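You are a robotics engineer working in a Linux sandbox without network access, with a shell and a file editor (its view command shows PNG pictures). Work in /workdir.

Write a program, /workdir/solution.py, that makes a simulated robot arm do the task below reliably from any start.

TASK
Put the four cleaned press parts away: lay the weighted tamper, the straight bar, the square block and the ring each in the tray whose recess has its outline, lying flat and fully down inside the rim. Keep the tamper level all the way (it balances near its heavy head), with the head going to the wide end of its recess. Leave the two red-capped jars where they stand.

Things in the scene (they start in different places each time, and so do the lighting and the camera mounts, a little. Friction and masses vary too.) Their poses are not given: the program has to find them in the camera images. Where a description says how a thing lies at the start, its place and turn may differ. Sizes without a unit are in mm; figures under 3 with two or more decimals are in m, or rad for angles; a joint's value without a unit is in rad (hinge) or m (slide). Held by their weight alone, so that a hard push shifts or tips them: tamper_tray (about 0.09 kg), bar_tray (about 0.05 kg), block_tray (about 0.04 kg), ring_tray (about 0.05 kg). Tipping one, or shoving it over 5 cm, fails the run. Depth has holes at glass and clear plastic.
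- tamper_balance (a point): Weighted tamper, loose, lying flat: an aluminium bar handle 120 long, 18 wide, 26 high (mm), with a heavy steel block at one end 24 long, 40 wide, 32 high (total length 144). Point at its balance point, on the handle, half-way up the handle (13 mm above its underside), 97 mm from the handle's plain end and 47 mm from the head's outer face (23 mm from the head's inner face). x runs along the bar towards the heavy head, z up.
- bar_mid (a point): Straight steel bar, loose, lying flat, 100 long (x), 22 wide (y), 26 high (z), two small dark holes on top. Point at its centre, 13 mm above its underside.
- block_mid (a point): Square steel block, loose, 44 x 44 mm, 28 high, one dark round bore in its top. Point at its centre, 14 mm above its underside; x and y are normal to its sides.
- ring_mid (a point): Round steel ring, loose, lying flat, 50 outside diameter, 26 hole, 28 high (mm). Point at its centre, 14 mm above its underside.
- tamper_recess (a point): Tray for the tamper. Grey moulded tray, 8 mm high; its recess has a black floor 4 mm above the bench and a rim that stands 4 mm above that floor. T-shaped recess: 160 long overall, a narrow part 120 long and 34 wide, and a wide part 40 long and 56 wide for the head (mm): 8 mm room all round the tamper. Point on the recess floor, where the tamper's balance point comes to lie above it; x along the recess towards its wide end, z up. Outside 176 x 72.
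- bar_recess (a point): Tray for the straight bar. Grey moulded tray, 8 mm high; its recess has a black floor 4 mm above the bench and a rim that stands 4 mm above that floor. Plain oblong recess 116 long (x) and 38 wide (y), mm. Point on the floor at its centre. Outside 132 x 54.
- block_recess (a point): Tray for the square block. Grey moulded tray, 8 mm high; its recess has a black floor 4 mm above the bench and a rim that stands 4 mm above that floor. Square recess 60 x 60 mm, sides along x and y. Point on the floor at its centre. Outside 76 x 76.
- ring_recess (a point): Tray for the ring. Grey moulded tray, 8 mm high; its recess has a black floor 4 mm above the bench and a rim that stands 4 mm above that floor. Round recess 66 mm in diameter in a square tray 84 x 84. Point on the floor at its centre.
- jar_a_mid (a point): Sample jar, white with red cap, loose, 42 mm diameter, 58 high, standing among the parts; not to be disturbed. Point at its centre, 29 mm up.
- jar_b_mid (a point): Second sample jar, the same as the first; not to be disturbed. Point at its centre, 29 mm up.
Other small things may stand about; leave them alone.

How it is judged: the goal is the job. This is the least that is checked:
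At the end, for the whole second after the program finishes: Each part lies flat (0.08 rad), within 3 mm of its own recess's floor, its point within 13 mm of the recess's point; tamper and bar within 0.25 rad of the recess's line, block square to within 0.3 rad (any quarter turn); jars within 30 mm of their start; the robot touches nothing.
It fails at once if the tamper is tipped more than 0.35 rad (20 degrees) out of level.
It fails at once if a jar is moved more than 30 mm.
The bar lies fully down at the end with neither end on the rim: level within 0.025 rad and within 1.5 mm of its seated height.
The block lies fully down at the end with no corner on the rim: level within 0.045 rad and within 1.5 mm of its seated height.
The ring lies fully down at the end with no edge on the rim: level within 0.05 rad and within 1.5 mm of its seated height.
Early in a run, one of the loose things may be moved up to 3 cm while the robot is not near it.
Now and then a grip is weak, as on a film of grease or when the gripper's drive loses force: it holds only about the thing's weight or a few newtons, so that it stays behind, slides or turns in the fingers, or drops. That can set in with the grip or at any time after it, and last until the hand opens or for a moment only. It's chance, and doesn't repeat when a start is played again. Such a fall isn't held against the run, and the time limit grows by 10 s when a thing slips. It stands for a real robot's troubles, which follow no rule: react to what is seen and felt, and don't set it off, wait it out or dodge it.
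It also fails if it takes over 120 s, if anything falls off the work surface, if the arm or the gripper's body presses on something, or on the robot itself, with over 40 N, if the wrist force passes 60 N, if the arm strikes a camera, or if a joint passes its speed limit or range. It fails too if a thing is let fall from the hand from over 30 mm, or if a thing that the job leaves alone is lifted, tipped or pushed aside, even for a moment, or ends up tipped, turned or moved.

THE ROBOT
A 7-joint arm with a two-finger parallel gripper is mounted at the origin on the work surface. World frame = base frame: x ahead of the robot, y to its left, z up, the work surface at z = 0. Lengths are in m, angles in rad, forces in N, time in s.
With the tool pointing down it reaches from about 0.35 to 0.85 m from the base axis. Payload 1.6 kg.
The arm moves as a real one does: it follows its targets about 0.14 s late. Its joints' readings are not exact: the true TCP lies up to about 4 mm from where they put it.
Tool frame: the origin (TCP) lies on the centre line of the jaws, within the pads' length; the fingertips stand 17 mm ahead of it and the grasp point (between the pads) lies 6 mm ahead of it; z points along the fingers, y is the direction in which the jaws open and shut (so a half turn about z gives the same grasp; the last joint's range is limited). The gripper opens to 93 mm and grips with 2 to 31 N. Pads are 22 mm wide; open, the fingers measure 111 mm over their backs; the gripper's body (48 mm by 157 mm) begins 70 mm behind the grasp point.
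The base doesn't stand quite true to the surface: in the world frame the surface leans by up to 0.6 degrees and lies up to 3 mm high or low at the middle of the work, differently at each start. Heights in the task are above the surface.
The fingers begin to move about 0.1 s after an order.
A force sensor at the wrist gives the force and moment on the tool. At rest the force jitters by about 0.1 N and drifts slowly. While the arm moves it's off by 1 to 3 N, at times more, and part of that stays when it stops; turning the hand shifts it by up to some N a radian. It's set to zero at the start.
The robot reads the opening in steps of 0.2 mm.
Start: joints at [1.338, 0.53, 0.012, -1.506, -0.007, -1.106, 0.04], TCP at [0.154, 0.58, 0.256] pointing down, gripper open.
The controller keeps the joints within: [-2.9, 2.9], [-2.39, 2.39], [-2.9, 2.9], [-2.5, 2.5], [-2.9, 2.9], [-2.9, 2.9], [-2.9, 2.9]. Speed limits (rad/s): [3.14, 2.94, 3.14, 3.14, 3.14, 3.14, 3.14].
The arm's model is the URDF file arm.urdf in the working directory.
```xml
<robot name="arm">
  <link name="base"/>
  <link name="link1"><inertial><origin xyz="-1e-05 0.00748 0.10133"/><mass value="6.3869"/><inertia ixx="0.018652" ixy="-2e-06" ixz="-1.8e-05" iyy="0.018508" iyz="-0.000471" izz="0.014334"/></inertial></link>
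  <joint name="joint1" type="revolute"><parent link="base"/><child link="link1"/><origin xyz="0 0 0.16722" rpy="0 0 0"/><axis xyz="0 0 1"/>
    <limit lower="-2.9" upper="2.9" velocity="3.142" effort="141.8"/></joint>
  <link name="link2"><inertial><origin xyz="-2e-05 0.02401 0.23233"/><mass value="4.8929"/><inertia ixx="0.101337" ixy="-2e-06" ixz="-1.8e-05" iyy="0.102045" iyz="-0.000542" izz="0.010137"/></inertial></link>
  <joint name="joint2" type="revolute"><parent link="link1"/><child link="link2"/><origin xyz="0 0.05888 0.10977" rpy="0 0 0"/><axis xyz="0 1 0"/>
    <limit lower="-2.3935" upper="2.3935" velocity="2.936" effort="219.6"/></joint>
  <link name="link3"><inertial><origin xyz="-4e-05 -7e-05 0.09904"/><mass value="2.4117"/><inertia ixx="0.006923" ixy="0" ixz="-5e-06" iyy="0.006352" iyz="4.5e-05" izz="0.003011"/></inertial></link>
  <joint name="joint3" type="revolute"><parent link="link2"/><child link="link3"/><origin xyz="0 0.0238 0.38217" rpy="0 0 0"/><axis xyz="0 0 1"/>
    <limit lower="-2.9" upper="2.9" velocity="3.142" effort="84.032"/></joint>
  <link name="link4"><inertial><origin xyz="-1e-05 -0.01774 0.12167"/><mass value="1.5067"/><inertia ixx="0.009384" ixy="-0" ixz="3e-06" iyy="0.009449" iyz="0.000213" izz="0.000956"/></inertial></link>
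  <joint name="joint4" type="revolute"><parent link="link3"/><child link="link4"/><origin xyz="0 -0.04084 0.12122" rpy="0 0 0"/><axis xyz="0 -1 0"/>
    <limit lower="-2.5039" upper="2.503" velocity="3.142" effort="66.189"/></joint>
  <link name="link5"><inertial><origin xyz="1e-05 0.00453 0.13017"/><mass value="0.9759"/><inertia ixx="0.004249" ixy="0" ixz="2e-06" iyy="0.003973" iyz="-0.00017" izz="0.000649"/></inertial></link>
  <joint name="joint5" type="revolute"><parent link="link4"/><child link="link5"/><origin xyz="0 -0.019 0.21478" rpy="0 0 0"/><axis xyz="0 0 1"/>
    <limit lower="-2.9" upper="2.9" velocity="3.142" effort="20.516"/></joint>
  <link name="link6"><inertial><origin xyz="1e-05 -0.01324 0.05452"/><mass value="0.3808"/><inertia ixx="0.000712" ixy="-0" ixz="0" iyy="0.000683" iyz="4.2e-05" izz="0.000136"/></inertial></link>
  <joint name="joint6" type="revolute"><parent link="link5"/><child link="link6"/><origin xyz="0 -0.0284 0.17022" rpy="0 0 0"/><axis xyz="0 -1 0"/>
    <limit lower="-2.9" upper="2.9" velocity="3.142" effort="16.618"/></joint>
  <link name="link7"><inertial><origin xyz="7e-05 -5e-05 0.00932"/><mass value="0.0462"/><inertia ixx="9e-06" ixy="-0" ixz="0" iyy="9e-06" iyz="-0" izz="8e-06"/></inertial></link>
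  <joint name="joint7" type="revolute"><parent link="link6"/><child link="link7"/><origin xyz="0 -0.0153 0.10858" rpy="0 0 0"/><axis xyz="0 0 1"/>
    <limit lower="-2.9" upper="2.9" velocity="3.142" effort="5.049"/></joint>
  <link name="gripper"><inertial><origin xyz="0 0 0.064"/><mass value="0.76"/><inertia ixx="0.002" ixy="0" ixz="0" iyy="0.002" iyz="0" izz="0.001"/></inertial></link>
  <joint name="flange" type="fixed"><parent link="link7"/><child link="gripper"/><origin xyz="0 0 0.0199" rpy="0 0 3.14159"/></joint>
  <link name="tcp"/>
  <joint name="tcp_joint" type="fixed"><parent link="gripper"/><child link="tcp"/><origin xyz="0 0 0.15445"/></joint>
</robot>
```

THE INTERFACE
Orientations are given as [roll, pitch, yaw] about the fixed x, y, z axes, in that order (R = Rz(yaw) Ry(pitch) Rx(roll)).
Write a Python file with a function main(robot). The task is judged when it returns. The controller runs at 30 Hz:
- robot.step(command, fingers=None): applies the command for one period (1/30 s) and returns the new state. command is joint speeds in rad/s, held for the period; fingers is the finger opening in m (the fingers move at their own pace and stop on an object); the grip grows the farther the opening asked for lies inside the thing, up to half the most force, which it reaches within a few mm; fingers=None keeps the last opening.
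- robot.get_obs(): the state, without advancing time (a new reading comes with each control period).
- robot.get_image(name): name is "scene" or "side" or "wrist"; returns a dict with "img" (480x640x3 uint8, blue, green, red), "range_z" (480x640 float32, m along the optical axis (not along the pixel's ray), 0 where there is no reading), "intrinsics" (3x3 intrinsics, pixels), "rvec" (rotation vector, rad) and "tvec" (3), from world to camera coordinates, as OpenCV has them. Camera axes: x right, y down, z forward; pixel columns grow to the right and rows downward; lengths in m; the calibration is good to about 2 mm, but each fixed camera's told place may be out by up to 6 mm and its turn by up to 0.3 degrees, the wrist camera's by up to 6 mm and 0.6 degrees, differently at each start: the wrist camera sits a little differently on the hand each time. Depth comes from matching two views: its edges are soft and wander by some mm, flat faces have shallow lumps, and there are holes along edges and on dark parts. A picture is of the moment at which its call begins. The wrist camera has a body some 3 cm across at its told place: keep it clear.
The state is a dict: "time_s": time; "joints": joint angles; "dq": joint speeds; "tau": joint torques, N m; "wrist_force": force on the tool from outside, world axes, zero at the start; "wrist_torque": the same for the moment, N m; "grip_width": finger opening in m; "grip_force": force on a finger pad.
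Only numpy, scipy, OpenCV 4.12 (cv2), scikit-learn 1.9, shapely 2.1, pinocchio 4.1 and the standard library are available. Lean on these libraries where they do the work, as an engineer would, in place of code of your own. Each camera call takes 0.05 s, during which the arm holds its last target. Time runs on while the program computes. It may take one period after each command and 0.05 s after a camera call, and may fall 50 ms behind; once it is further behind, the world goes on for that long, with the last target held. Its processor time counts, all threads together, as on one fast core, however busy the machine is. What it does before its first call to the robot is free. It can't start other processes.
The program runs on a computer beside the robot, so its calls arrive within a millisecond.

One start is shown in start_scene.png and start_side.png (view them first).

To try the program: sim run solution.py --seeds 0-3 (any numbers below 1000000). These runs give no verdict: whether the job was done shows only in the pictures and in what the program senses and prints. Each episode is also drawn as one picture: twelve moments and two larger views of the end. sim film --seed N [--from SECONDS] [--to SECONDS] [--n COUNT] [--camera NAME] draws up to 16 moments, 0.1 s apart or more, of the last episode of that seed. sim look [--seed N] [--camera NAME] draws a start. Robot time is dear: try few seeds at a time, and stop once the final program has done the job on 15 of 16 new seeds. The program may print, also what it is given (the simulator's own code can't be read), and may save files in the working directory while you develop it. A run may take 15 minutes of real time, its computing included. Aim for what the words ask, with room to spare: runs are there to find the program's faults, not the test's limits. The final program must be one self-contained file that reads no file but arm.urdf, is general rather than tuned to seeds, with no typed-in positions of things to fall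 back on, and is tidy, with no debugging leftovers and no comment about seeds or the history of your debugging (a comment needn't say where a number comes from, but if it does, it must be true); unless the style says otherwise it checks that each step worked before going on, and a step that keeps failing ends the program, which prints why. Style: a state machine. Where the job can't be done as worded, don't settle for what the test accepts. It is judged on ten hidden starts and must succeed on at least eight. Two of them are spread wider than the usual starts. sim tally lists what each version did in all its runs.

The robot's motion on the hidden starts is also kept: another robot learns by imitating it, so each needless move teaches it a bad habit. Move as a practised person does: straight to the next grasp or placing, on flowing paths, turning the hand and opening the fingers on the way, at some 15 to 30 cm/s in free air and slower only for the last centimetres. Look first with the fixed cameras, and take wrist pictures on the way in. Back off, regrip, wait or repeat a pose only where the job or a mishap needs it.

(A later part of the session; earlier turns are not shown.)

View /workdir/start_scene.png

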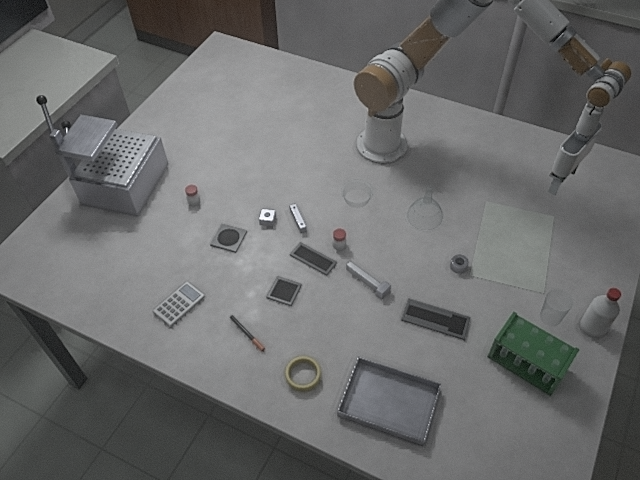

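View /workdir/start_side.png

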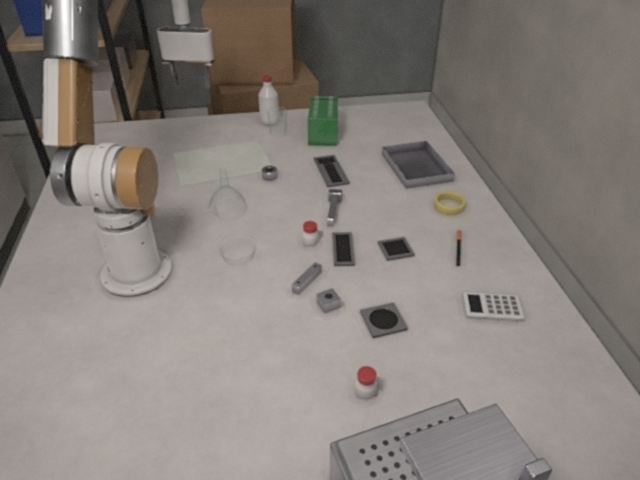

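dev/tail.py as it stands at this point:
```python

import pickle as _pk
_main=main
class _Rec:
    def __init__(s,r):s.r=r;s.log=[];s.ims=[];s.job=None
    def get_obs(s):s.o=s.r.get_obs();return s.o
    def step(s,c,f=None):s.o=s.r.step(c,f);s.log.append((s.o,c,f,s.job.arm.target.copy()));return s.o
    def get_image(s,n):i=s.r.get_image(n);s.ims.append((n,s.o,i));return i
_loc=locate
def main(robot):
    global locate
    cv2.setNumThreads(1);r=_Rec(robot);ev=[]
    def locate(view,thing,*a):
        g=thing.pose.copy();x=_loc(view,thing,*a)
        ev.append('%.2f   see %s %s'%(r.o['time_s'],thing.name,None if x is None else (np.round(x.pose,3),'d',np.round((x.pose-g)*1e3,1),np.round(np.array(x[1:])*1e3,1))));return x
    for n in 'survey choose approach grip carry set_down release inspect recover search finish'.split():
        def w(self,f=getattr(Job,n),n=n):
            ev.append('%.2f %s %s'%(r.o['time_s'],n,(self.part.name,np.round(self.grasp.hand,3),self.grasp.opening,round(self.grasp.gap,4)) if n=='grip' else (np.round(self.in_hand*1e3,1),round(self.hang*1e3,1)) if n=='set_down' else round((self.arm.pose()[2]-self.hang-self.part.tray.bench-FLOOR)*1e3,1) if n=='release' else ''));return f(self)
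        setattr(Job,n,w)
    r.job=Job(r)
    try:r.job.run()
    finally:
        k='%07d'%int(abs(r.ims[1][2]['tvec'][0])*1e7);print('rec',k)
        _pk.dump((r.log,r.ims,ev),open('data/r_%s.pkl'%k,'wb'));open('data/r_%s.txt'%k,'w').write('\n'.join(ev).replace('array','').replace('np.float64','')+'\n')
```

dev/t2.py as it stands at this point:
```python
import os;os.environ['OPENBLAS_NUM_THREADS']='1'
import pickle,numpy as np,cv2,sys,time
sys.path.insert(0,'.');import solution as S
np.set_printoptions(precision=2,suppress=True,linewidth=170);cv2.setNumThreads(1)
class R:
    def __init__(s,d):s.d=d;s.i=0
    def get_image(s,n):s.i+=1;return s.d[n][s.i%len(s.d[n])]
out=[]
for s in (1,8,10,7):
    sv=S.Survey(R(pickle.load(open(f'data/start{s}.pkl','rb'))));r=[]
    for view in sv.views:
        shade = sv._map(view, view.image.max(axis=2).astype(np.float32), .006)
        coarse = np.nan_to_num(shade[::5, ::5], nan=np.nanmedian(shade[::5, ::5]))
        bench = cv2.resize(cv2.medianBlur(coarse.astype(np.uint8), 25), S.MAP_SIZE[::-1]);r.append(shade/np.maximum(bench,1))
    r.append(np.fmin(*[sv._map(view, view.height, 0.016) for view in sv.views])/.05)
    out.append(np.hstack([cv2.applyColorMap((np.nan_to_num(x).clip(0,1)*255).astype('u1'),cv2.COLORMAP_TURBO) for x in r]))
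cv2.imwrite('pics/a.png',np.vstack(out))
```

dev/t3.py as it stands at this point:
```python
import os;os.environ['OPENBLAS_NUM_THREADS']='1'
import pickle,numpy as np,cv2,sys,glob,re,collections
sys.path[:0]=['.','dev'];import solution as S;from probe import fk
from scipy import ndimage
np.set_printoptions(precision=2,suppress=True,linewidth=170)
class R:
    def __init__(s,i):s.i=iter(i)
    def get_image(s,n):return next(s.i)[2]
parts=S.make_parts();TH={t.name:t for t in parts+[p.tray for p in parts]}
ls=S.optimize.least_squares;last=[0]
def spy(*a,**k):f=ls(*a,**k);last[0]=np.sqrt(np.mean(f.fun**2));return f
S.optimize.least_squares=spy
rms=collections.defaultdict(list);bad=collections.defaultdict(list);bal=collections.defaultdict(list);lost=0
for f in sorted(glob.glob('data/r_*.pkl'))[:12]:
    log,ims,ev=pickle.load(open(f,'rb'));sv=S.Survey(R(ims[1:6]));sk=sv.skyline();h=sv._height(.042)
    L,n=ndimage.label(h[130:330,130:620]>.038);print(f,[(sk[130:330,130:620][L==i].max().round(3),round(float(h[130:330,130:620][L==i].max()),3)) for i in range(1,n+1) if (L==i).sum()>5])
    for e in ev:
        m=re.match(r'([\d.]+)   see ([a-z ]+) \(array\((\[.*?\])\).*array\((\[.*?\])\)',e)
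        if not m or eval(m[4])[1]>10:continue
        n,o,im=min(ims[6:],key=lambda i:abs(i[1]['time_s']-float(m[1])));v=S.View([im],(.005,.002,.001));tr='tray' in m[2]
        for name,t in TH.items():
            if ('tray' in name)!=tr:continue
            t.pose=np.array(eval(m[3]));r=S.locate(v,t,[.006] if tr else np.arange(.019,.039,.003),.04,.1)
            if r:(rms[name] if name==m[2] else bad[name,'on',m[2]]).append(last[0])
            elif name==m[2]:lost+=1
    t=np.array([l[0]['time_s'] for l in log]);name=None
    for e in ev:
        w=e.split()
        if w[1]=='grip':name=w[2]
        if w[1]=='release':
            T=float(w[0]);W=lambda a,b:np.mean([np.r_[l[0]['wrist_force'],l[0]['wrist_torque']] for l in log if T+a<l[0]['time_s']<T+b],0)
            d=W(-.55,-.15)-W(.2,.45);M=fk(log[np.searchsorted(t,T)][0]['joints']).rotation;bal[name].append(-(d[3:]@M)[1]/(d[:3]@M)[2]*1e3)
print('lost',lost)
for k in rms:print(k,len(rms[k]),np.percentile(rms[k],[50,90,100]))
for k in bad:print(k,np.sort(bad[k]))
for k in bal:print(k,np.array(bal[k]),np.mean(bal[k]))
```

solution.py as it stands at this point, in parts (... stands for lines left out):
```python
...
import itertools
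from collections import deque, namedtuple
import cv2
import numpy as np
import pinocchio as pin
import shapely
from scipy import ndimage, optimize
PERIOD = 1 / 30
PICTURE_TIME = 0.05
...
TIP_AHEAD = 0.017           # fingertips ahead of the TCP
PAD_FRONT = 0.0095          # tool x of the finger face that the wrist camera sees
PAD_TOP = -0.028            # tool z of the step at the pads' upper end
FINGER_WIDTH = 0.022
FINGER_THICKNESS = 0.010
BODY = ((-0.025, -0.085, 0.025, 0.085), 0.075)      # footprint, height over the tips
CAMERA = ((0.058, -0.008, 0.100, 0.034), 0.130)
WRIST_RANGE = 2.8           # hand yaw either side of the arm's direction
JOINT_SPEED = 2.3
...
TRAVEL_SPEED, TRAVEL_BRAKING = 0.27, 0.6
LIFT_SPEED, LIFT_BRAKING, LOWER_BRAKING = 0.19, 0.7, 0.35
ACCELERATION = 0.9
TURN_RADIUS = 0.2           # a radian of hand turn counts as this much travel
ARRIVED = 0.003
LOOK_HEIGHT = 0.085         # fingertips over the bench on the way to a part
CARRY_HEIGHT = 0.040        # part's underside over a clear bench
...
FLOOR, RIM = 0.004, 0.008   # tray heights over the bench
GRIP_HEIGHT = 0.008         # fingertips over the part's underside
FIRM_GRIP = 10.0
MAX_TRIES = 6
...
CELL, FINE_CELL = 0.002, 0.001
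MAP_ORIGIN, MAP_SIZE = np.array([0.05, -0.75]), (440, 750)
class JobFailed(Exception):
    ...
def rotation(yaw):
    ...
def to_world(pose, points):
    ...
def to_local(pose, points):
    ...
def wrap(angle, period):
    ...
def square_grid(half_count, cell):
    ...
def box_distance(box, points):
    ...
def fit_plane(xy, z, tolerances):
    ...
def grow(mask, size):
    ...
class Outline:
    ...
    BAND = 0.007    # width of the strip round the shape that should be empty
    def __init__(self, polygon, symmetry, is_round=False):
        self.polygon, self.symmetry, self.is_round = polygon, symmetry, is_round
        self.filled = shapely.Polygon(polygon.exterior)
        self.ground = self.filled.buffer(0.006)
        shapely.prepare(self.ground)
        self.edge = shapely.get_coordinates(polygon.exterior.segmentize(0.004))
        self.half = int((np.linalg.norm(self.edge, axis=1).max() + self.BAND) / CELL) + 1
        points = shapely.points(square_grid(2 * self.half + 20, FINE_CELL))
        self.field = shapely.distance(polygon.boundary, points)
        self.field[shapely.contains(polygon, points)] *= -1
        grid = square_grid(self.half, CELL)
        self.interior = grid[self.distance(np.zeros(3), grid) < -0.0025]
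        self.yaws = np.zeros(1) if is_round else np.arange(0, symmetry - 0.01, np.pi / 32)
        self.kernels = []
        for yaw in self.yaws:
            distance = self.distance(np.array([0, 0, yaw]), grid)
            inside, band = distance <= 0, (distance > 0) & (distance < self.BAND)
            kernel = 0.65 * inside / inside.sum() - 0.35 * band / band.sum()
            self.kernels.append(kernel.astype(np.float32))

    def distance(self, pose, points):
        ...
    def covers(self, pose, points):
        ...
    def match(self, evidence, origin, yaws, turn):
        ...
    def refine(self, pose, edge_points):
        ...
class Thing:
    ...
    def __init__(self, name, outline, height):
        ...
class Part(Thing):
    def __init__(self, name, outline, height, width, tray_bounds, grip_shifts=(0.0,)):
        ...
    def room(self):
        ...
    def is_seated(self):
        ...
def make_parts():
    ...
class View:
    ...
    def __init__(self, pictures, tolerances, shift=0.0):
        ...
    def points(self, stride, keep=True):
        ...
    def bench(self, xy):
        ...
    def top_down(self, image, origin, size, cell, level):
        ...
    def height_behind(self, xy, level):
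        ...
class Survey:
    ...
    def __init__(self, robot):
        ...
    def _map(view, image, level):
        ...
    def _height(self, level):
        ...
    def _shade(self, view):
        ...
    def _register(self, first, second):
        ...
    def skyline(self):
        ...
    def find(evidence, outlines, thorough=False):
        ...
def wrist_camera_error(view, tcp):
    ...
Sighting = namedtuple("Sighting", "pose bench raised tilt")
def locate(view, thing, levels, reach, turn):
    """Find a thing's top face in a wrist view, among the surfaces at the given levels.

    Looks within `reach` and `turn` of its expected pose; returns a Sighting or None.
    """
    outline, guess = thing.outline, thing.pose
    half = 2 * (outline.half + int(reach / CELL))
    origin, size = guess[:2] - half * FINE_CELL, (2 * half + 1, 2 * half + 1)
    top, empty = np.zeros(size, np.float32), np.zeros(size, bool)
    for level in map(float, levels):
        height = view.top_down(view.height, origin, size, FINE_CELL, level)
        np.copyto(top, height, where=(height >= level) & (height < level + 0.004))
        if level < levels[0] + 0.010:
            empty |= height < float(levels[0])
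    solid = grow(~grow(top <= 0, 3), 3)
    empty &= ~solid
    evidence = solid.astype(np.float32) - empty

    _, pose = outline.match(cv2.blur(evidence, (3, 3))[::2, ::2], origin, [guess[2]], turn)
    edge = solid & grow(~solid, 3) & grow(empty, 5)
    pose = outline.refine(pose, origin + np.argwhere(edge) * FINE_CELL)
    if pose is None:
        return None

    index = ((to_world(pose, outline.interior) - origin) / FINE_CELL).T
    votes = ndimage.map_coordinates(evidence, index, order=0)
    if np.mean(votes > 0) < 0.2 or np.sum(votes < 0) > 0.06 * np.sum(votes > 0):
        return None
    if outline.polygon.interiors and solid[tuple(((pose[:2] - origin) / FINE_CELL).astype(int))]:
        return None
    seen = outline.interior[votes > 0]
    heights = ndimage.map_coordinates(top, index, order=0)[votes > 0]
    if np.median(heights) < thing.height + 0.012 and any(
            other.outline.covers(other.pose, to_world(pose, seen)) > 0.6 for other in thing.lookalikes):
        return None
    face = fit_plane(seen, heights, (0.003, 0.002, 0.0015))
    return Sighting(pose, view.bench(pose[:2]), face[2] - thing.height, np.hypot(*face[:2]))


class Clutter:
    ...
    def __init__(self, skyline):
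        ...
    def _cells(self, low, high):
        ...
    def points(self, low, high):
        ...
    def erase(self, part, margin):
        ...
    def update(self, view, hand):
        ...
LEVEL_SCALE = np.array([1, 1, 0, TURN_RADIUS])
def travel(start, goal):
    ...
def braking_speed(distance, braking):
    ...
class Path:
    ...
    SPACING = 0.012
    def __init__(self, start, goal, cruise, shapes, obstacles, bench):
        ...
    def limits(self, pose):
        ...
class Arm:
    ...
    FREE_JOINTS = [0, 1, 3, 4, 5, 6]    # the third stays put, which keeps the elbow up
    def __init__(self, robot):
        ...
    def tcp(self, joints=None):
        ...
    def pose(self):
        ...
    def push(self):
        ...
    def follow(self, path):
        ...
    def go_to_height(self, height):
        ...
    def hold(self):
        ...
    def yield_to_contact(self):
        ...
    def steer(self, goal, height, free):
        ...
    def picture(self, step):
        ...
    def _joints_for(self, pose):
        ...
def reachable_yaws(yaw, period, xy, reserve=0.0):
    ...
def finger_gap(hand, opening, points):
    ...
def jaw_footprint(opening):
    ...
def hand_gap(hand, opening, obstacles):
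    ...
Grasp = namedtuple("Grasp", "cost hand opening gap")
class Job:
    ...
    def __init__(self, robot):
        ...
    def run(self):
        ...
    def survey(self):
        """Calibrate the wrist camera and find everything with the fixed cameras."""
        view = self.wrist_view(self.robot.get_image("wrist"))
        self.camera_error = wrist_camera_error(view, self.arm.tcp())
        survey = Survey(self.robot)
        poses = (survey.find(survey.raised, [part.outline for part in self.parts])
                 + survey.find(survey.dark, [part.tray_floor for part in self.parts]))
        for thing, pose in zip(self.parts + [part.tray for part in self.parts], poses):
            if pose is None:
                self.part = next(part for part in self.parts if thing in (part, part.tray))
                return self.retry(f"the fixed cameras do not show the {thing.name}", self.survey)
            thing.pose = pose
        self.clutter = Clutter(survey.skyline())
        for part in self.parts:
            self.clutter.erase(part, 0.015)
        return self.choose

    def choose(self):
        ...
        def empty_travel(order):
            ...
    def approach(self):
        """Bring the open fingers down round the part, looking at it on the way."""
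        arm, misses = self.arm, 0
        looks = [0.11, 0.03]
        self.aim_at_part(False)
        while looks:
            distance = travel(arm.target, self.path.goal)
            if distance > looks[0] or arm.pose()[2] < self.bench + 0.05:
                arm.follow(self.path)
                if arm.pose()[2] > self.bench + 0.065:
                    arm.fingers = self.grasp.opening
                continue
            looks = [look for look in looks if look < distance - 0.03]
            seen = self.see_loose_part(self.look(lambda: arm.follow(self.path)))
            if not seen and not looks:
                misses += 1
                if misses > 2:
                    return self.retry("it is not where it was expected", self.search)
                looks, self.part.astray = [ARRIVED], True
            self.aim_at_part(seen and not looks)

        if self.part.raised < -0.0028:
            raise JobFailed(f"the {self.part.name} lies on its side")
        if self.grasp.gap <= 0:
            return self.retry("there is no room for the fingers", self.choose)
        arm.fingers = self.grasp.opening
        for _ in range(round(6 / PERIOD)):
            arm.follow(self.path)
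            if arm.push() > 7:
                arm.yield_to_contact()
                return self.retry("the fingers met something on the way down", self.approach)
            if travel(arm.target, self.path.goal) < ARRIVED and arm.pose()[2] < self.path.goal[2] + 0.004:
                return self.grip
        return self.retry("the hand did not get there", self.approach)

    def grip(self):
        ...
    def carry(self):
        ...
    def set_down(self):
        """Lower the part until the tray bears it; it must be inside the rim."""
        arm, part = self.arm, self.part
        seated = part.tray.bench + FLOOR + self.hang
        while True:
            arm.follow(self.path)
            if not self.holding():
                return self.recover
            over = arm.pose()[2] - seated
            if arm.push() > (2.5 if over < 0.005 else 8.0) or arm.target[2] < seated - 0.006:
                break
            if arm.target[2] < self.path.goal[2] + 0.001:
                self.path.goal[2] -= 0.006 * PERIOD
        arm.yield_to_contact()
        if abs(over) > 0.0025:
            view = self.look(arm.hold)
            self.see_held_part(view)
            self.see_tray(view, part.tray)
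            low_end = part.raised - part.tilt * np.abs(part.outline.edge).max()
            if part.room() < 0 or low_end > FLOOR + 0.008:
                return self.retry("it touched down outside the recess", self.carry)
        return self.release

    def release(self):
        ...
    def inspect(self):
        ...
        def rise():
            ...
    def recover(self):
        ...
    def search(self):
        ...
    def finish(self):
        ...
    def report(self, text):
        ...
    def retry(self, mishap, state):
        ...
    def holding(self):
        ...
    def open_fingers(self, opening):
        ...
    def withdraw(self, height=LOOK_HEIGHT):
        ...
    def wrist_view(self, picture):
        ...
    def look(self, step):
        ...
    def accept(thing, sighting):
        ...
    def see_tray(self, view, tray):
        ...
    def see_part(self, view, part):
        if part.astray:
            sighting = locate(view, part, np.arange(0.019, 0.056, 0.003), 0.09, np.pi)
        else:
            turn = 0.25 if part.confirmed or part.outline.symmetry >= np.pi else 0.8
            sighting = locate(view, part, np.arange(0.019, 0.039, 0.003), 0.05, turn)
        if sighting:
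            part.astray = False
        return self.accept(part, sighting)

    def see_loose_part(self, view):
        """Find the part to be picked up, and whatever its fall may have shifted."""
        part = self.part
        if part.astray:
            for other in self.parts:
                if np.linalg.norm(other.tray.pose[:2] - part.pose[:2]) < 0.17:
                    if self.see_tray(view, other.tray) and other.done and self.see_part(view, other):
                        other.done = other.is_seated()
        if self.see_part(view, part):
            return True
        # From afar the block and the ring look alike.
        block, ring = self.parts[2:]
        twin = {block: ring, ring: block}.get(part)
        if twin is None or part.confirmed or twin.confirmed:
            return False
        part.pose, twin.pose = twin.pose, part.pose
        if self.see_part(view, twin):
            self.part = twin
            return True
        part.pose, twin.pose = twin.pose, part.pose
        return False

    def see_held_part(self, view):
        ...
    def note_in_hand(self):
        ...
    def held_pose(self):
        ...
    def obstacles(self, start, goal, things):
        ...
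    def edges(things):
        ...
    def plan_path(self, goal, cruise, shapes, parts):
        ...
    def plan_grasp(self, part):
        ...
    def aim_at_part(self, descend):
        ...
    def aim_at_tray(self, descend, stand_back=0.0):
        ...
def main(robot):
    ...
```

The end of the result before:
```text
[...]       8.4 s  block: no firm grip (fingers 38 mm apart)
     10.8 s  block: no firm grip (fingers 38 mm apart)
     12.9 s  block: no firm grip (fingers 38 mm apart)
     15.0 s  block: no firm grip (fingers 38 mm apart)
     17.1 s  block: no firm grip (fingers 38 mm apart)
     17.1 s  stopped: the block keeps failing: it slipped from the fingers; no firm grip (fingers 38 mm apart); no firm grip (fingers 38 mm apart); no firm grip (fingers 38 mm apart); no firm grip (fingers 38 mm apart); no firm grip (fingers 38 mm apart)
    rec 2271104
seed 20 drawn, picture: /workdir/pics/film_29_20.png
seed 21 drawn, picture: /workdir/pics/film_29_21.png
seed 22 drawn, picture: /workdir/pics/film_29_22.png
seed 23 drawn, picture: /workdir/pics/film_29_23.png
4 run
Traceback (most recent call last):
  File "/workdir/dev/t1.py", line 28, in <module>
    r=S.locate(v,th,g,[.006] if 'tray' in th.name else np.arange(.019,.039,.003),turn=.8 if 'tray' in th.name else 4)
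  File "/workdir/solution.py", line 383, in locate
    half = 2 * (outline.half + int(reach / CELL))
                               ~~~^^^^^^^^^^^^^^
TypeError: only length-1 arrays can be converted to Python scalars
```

```bash
cd /workdir; ls -la data/r_2311602.pkl; rm data/r_2311602.pkl data/r_1921016.pkl data/r_2122044.pkl; head -48 data/r_2271104.txt; sim film --seed 22 --from 23.9 --to 26.3 --n 9 --camera wrist; sim film --seed 23 --from 2.5 --to 8.5 --n 12 --camera wrist;  sim film --seed 21 --from 15.4 --to 16.2 --n 8 --camera wrist
```

```text
-rw-r--r-- 1 agent agent 67108864 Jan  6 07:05 data/r_2311602.pkl
0.00 survey 
0.00 choose 
0.00 approach 
1.75   see ring None
1.75   see block (([0.51 , 0.314, 0.374]), 'd', ([10.4,  1.7, 79.1]), ([3.9, 0.2, 6. ]))
2.40   see block (([0.511, 0.314, 0.355]), 'd', ([  1. ,   0.3, -18.2]), ([3.4, 0.1, 2. ]))
3.38 grip ('block', ([0.511, 0.314, 0.011, 1.926]), 0.066, (0.0109))
3.65 carry 
3.98 recover 
3.98 approach 
5.15   see bar tray (([0.577, 0.182, 1.462]), 'd', ([  8.7,  -1.5, -10.3]), ([4.1, 0. , 1.5]))
5.15   see block (([0.491, 0.062, 1.166]), 'd', ([-1.890e+01,  1.000e-01,  8.101e+02]), ([ 4.5, 30. ,  1.7]))
5.97   see block None
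6.25   see bar tray (([0.577, 0.182, 1.462]), 'd', ([ 0.5,  0. , -0.1]), ([ 3.9, -0.1,  4.2]))
6.25   see block (([0.489, 0.061, 1.549]), 'd', ([ -2.4,  -0.9, 382.2]), ([ 4.2, 30.1,  2.4]))
7.53 grip ('block', ([0.489, 0.061, 0.042, 1.549]), 0.066, (0.0775))
8.43 approach 
8.77   see block None
8.85   see bar tray (([0.578, 0.182, 1.465]), 'd', ([ 0.7, -0.4,  2.9]), ([ 4.3, -0. ,  3.6]))
8.85   see block (([0.493, 0.062, 0.11 ]), 'd', ([ 4.4000e+00,  7.0000e-01, -1.4387e+03]), ([ 4.2, 30. ,  1.6]))
9.87 grip ('block', ([0.493, 0.062, 0.042, 1.681]), 0.066, (0.0831))
10.77 approach 
11.10   see block None
11.18   see bar tray (([0.578, 0.182, 1.461]), 'd', ([ 0.3,  0.1, -4.1]), ([4.4, 0. , 1.7]))
11.18   see block (([0.497, 0.062, 0.081]), 'd', ([  3.8,   0.2, -28.8]), ([ 4.3, 30. ,  5.7]))
12.03 grip ('block', ([0.497, 0.062, 0.042, 1.652]), 0.066, (0.0835))
12.93 approach 
13.27   see block None
13.35   see bar tray (([0.578, 0.182, 1.461]), 'd', ([-0.1,  0.1,  0.3]), ([4.3, 0.1, 1.2]))
13.35   see block (([0.501, 0.062, 0.074]), 'd', ([ 3.9,  0.3, -6.7]), ([ 4.3, 30.1,  1.5]))
14.13 grip ('block', ([0.501, 0.062, 0.042, 1.645]), 0.066, (0.0839))
15.03 approach 
15.37   see block None
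15.45   see bar tray (([0.578, 0.182, 1.465]), 'd', ([-0.1, -0.1,  3.6]), ([4.3, 0. , 3.7]))
15.45   see block (([0.505, 0.062, 0.084]), 'd', ([3.9, 0.2, 9.3]), ([ 4.3, 30. ,  3.6]))
16.23 grip ('block', ([0.505, 0.062, 0.042, 1.654]), 0.066, (0.0846))
picture: /workdir/pics/part_1_22.png
picture: /workdir/pics/part_2_23.png
picture: /workdir/pics/part_3_21.png
```

View /workdir/pics/part_1_22.png

View /workdir/pics/part_2_23.png

View /workdir/pics/part_3_21.png

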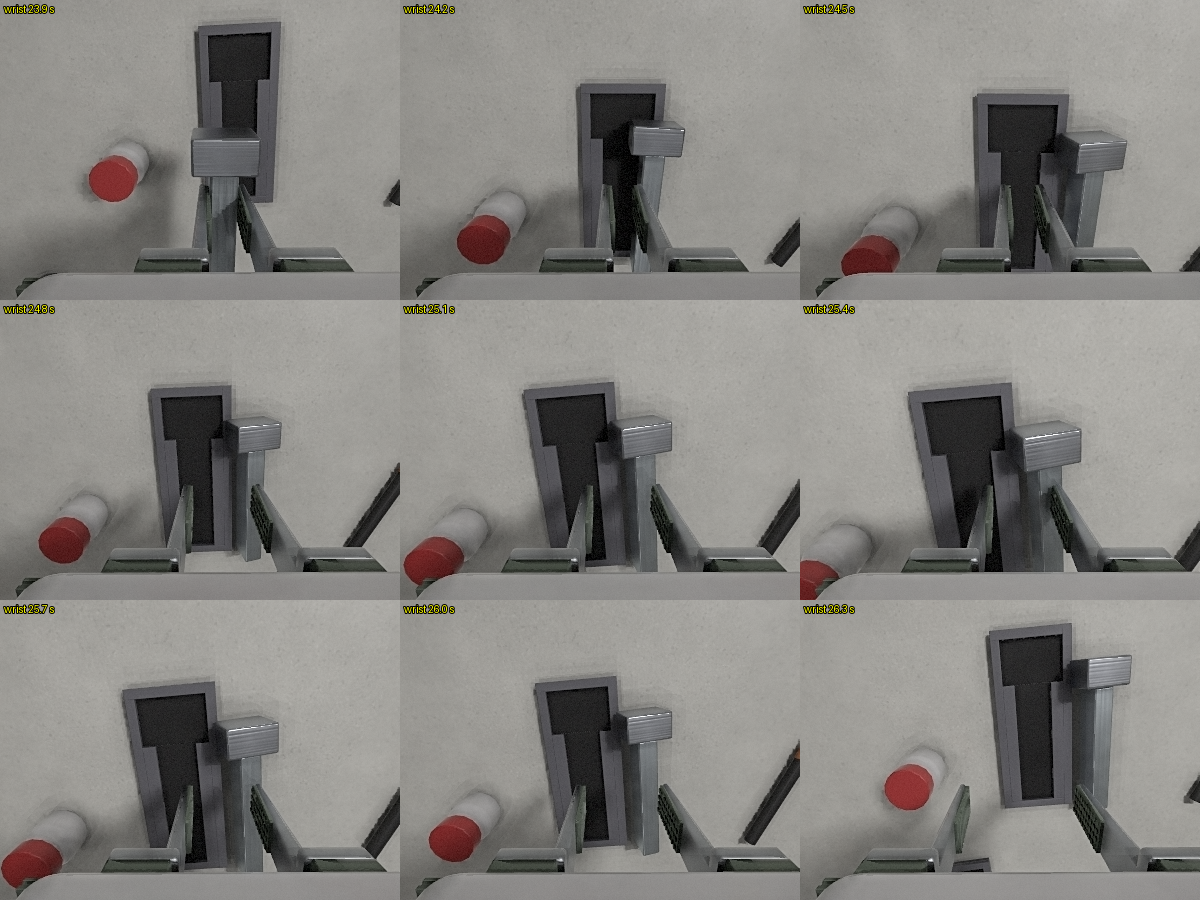

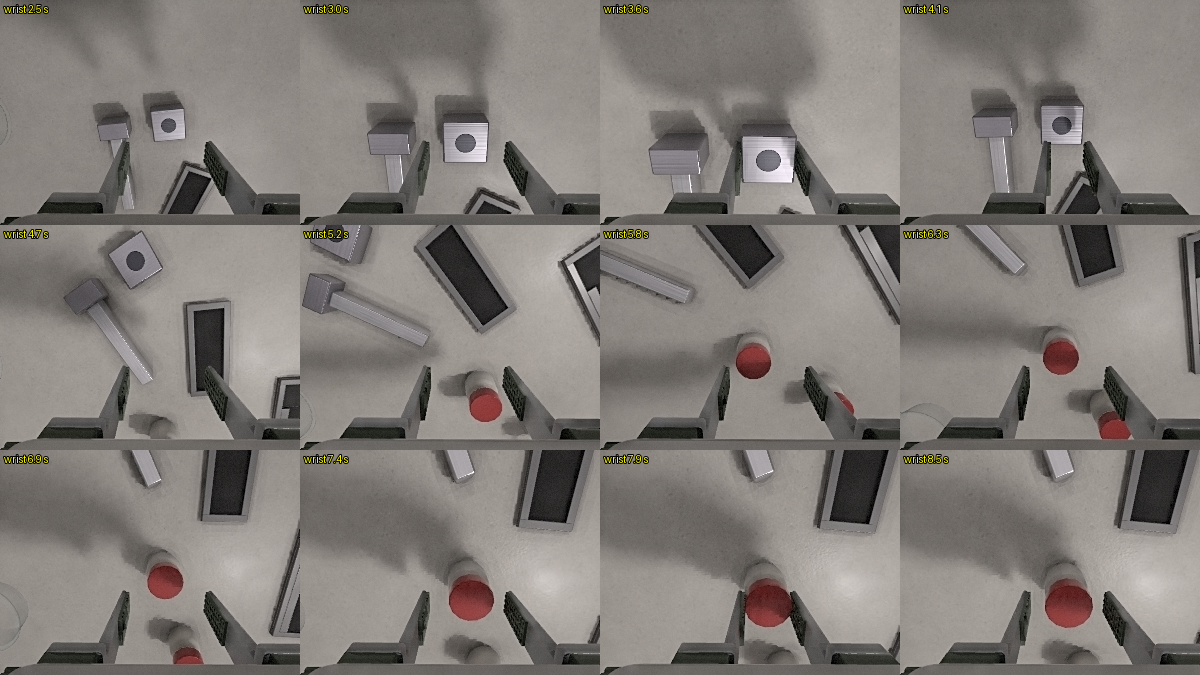

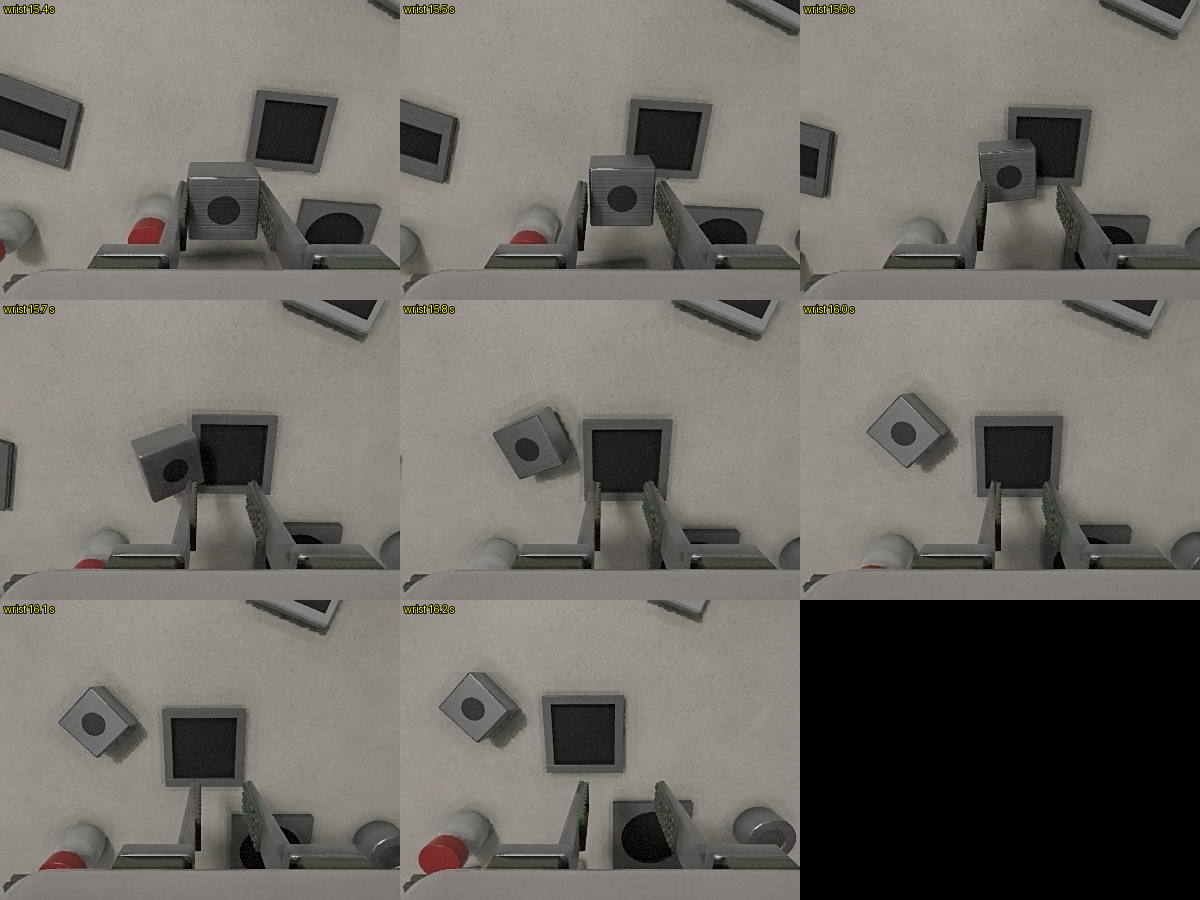

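```bash
cd /workdir; python3 - <<'E'
s=open('solution.py').read()
def rep(a,b):
    global s
    assert s.count(a)==1,a
    s=s.replace(a,b)
def between(a,b,new):
    global s
    i=s.index(a);j=s.index(b,i);s=s[:i]+new+s[j:]
rep('''        self.interior = grid[self.distance(np.zeros(3), grid) < -0.0025]
''','''        distance = self.distance(np.zeros(3), grid)
        self.interior = grid[distance < -0.0025]
        self.surround = grid[(distance > 0.0025) & (distance < self.BAND)]
''')
rep('''    if outline.polygon.interiors and''','''    around = ((to_world(pose, outline.surround) - origin) / FINE_CELL).T
    around = ndimage.map_coordinates(evidence, around, order=0)
    if np.sum(around > 0) > 0.4 * np.sum(around < 0):
        return None
    if outline.polygon.interiors and''')
rep('''        if part.astray:
            sighting = locate(view, part, np.arange(0.019, 0.056, 0.003), 0.09, np.pi)''','''        if part.astray:     # it may lean on something, but the levels stay below the jars' caps
            sighting = locate(view, part, np.arange(0.019, 0.047, 0.003), 0.09, np.pi)''')
between("        arm, misses = self.arm, 0\n        looks = [0.11","        if self.part.raised < -0.0028",'''        arm, misses, next_look = self.arm, 0, 0.0
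        fallen = self.part.astray
        looks = [0.11, 0.03]    # distances still to go at which to take a picture
        self.aim_at_part(False)
        while looks:
            distance, height = travel(arm.target, self.path.goal), arm.pose()[2] - self.bench
            if distance > looks[0] or height < 0.05 or arm.state["time_s"] < next_look:
                arm.follow(self.path)
                if height > 0.065:
                    arm.fingers = self.grasp.opening
                continue
            looks = [look for look in looks if look < distance - 0.03]
            expected = self.part.pose[:2]
            seen = self.see_loose_part(self.look(lambda: arm.follow(self.path)))
            may_be_moving = fallen and np.linalg.norm(self.part.pose[:2] - expected) > 0.003
            if not looks and (may_be_moving or not seen):
                misses += 1 if seen else 2
                if misses > 6:
                    return self.retry("it is not seen lying flat where it was expected", self.search)
                looks, self.part.astray = [0.02 if seen else ARRIVED], True
                next_look = arm.state["time_s"] + 0.2
            self.aim_at_part(not looks)

''')
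rep('''                arm.yield_to_contact()
                return self.retry("the fingers met''','''                arm.yield_to_contact()
                self.part.astray = True
                return self.retry("the fingers met''')
rep('''            self.clutter.erase(part, 0.015)
''','''            self.clutter.erase(part, 0.015)
''')
open('solution.py','w').write(s)
t=open('dev/tail.py').read().replace("(r.log,r.ims,ev)","(r.log,r.ims[:28],ev)");open('dev/tail.py','w').write(t)
E
cat > dev/t4.py <<'E'
import os;os.environ['OPENBLAS_NUM_THREADS']='1'
import pickle,numpy as np,cv2,sys,glob,re
from multiprocessing import Pool
sys.path[:0]=['.','dev'];import solution as S
cv2.setNumThreads(1)
parts=S.make_parts();TH={t.name:t for t in parts+[p.tray for p in parts]}
def one(f):
    log,ims,ev=pickle.load(open(f,'rb'));seen=[];out=[];n=m2=0
    for e in ev:
        m=re.match(r'([\d.]+)   see ([a-z ]+) \(array\((\[.*?\])\).*array\((\[.*?\])\)',e)
        if m:seen.append((float(m[1]),m[2],np.array(eval(m[3])),eval(m[4])[1]))
    for _,o,im in ims[6:]:
        v=S.View([im],(.005,.002,.001));t=o['time_s']
        for name,th in TH.items():
            L=[s for s in seen if s[1]==name];P=[s for s in L if s[0]<t+.01];th.pose=(P[-1] if P else L[0])[2]
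        for s in seen:
            if abs(s[0]-t)<.01 and s[3]<10:
                m2+=1
                if not S.locate(v,TH[s[1]],[.006] if 'tray' in s[1] else np.arange(.019,.039,.003),.024,.1):out.append(('lost',s[:2]))
        if o['grip_force']>1:continue
        for p in parts:
            true=p.pose
            for d in ((.08,-.06),(-.06,-.06)):
                p.pose=np.r_[v.centre[:2]+d,0];r=S.locate(v,p,np.arange(.019,.047,.003),.09,4);n+=1
                if r and np.linalg.norm(r.pose[:2]-true[:2])>.012:out.append(('false',t,p.name,r.pose.round(3),true,round(r.raised,3)))
            p.pose=true
    return f,n,m2,out
for r in Pool(4).map(one,[f for f in sorted(glob.glob('data/r_*.pkl')) if '2271104' not in f]):print(r)
log,ims,ev=pickle.load(open('data/r_2271104.pkl','rb'));c=0
for _,o,im in ims[8:]:
    v=S.View([im],(.005,.002,.001))
    for p in parts[2:]:p.lookalikes=[];p.pose=np.array([.49,.06,0]);c+=S.locate(v,p,np.arange(.019,.047,.003),.05,4) is not None
print('jar matches',c)
E
python3 dev/t4.py
```

```text
('data/r_1894903.pkl', 96, 23, [])
('data/r_1980412.pkl', 96, 21, [])
('data/r_2096354.pkl', 96, 23, [])
('data/r_2112373.pkl', 96, 24, [])
('data/r_2189725.pkl', 96, 22, [])
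('data/r_2190541.pkl', 96, 24, [])
('data/r_2223229.pkl', 96, 23, [])
('data/r_2243339.pkl', 96, 23, [])
('data/r_2250512.pkl', 96, 23, [])
('data/r_2281777.pkl', 112, 29, [])
('data/r_2349400.pkl', 96, 22, [])
('data/r_2457490.pkl', 96, 22, [('lost', (11.89, 'ring'))])
jar matches 0
```

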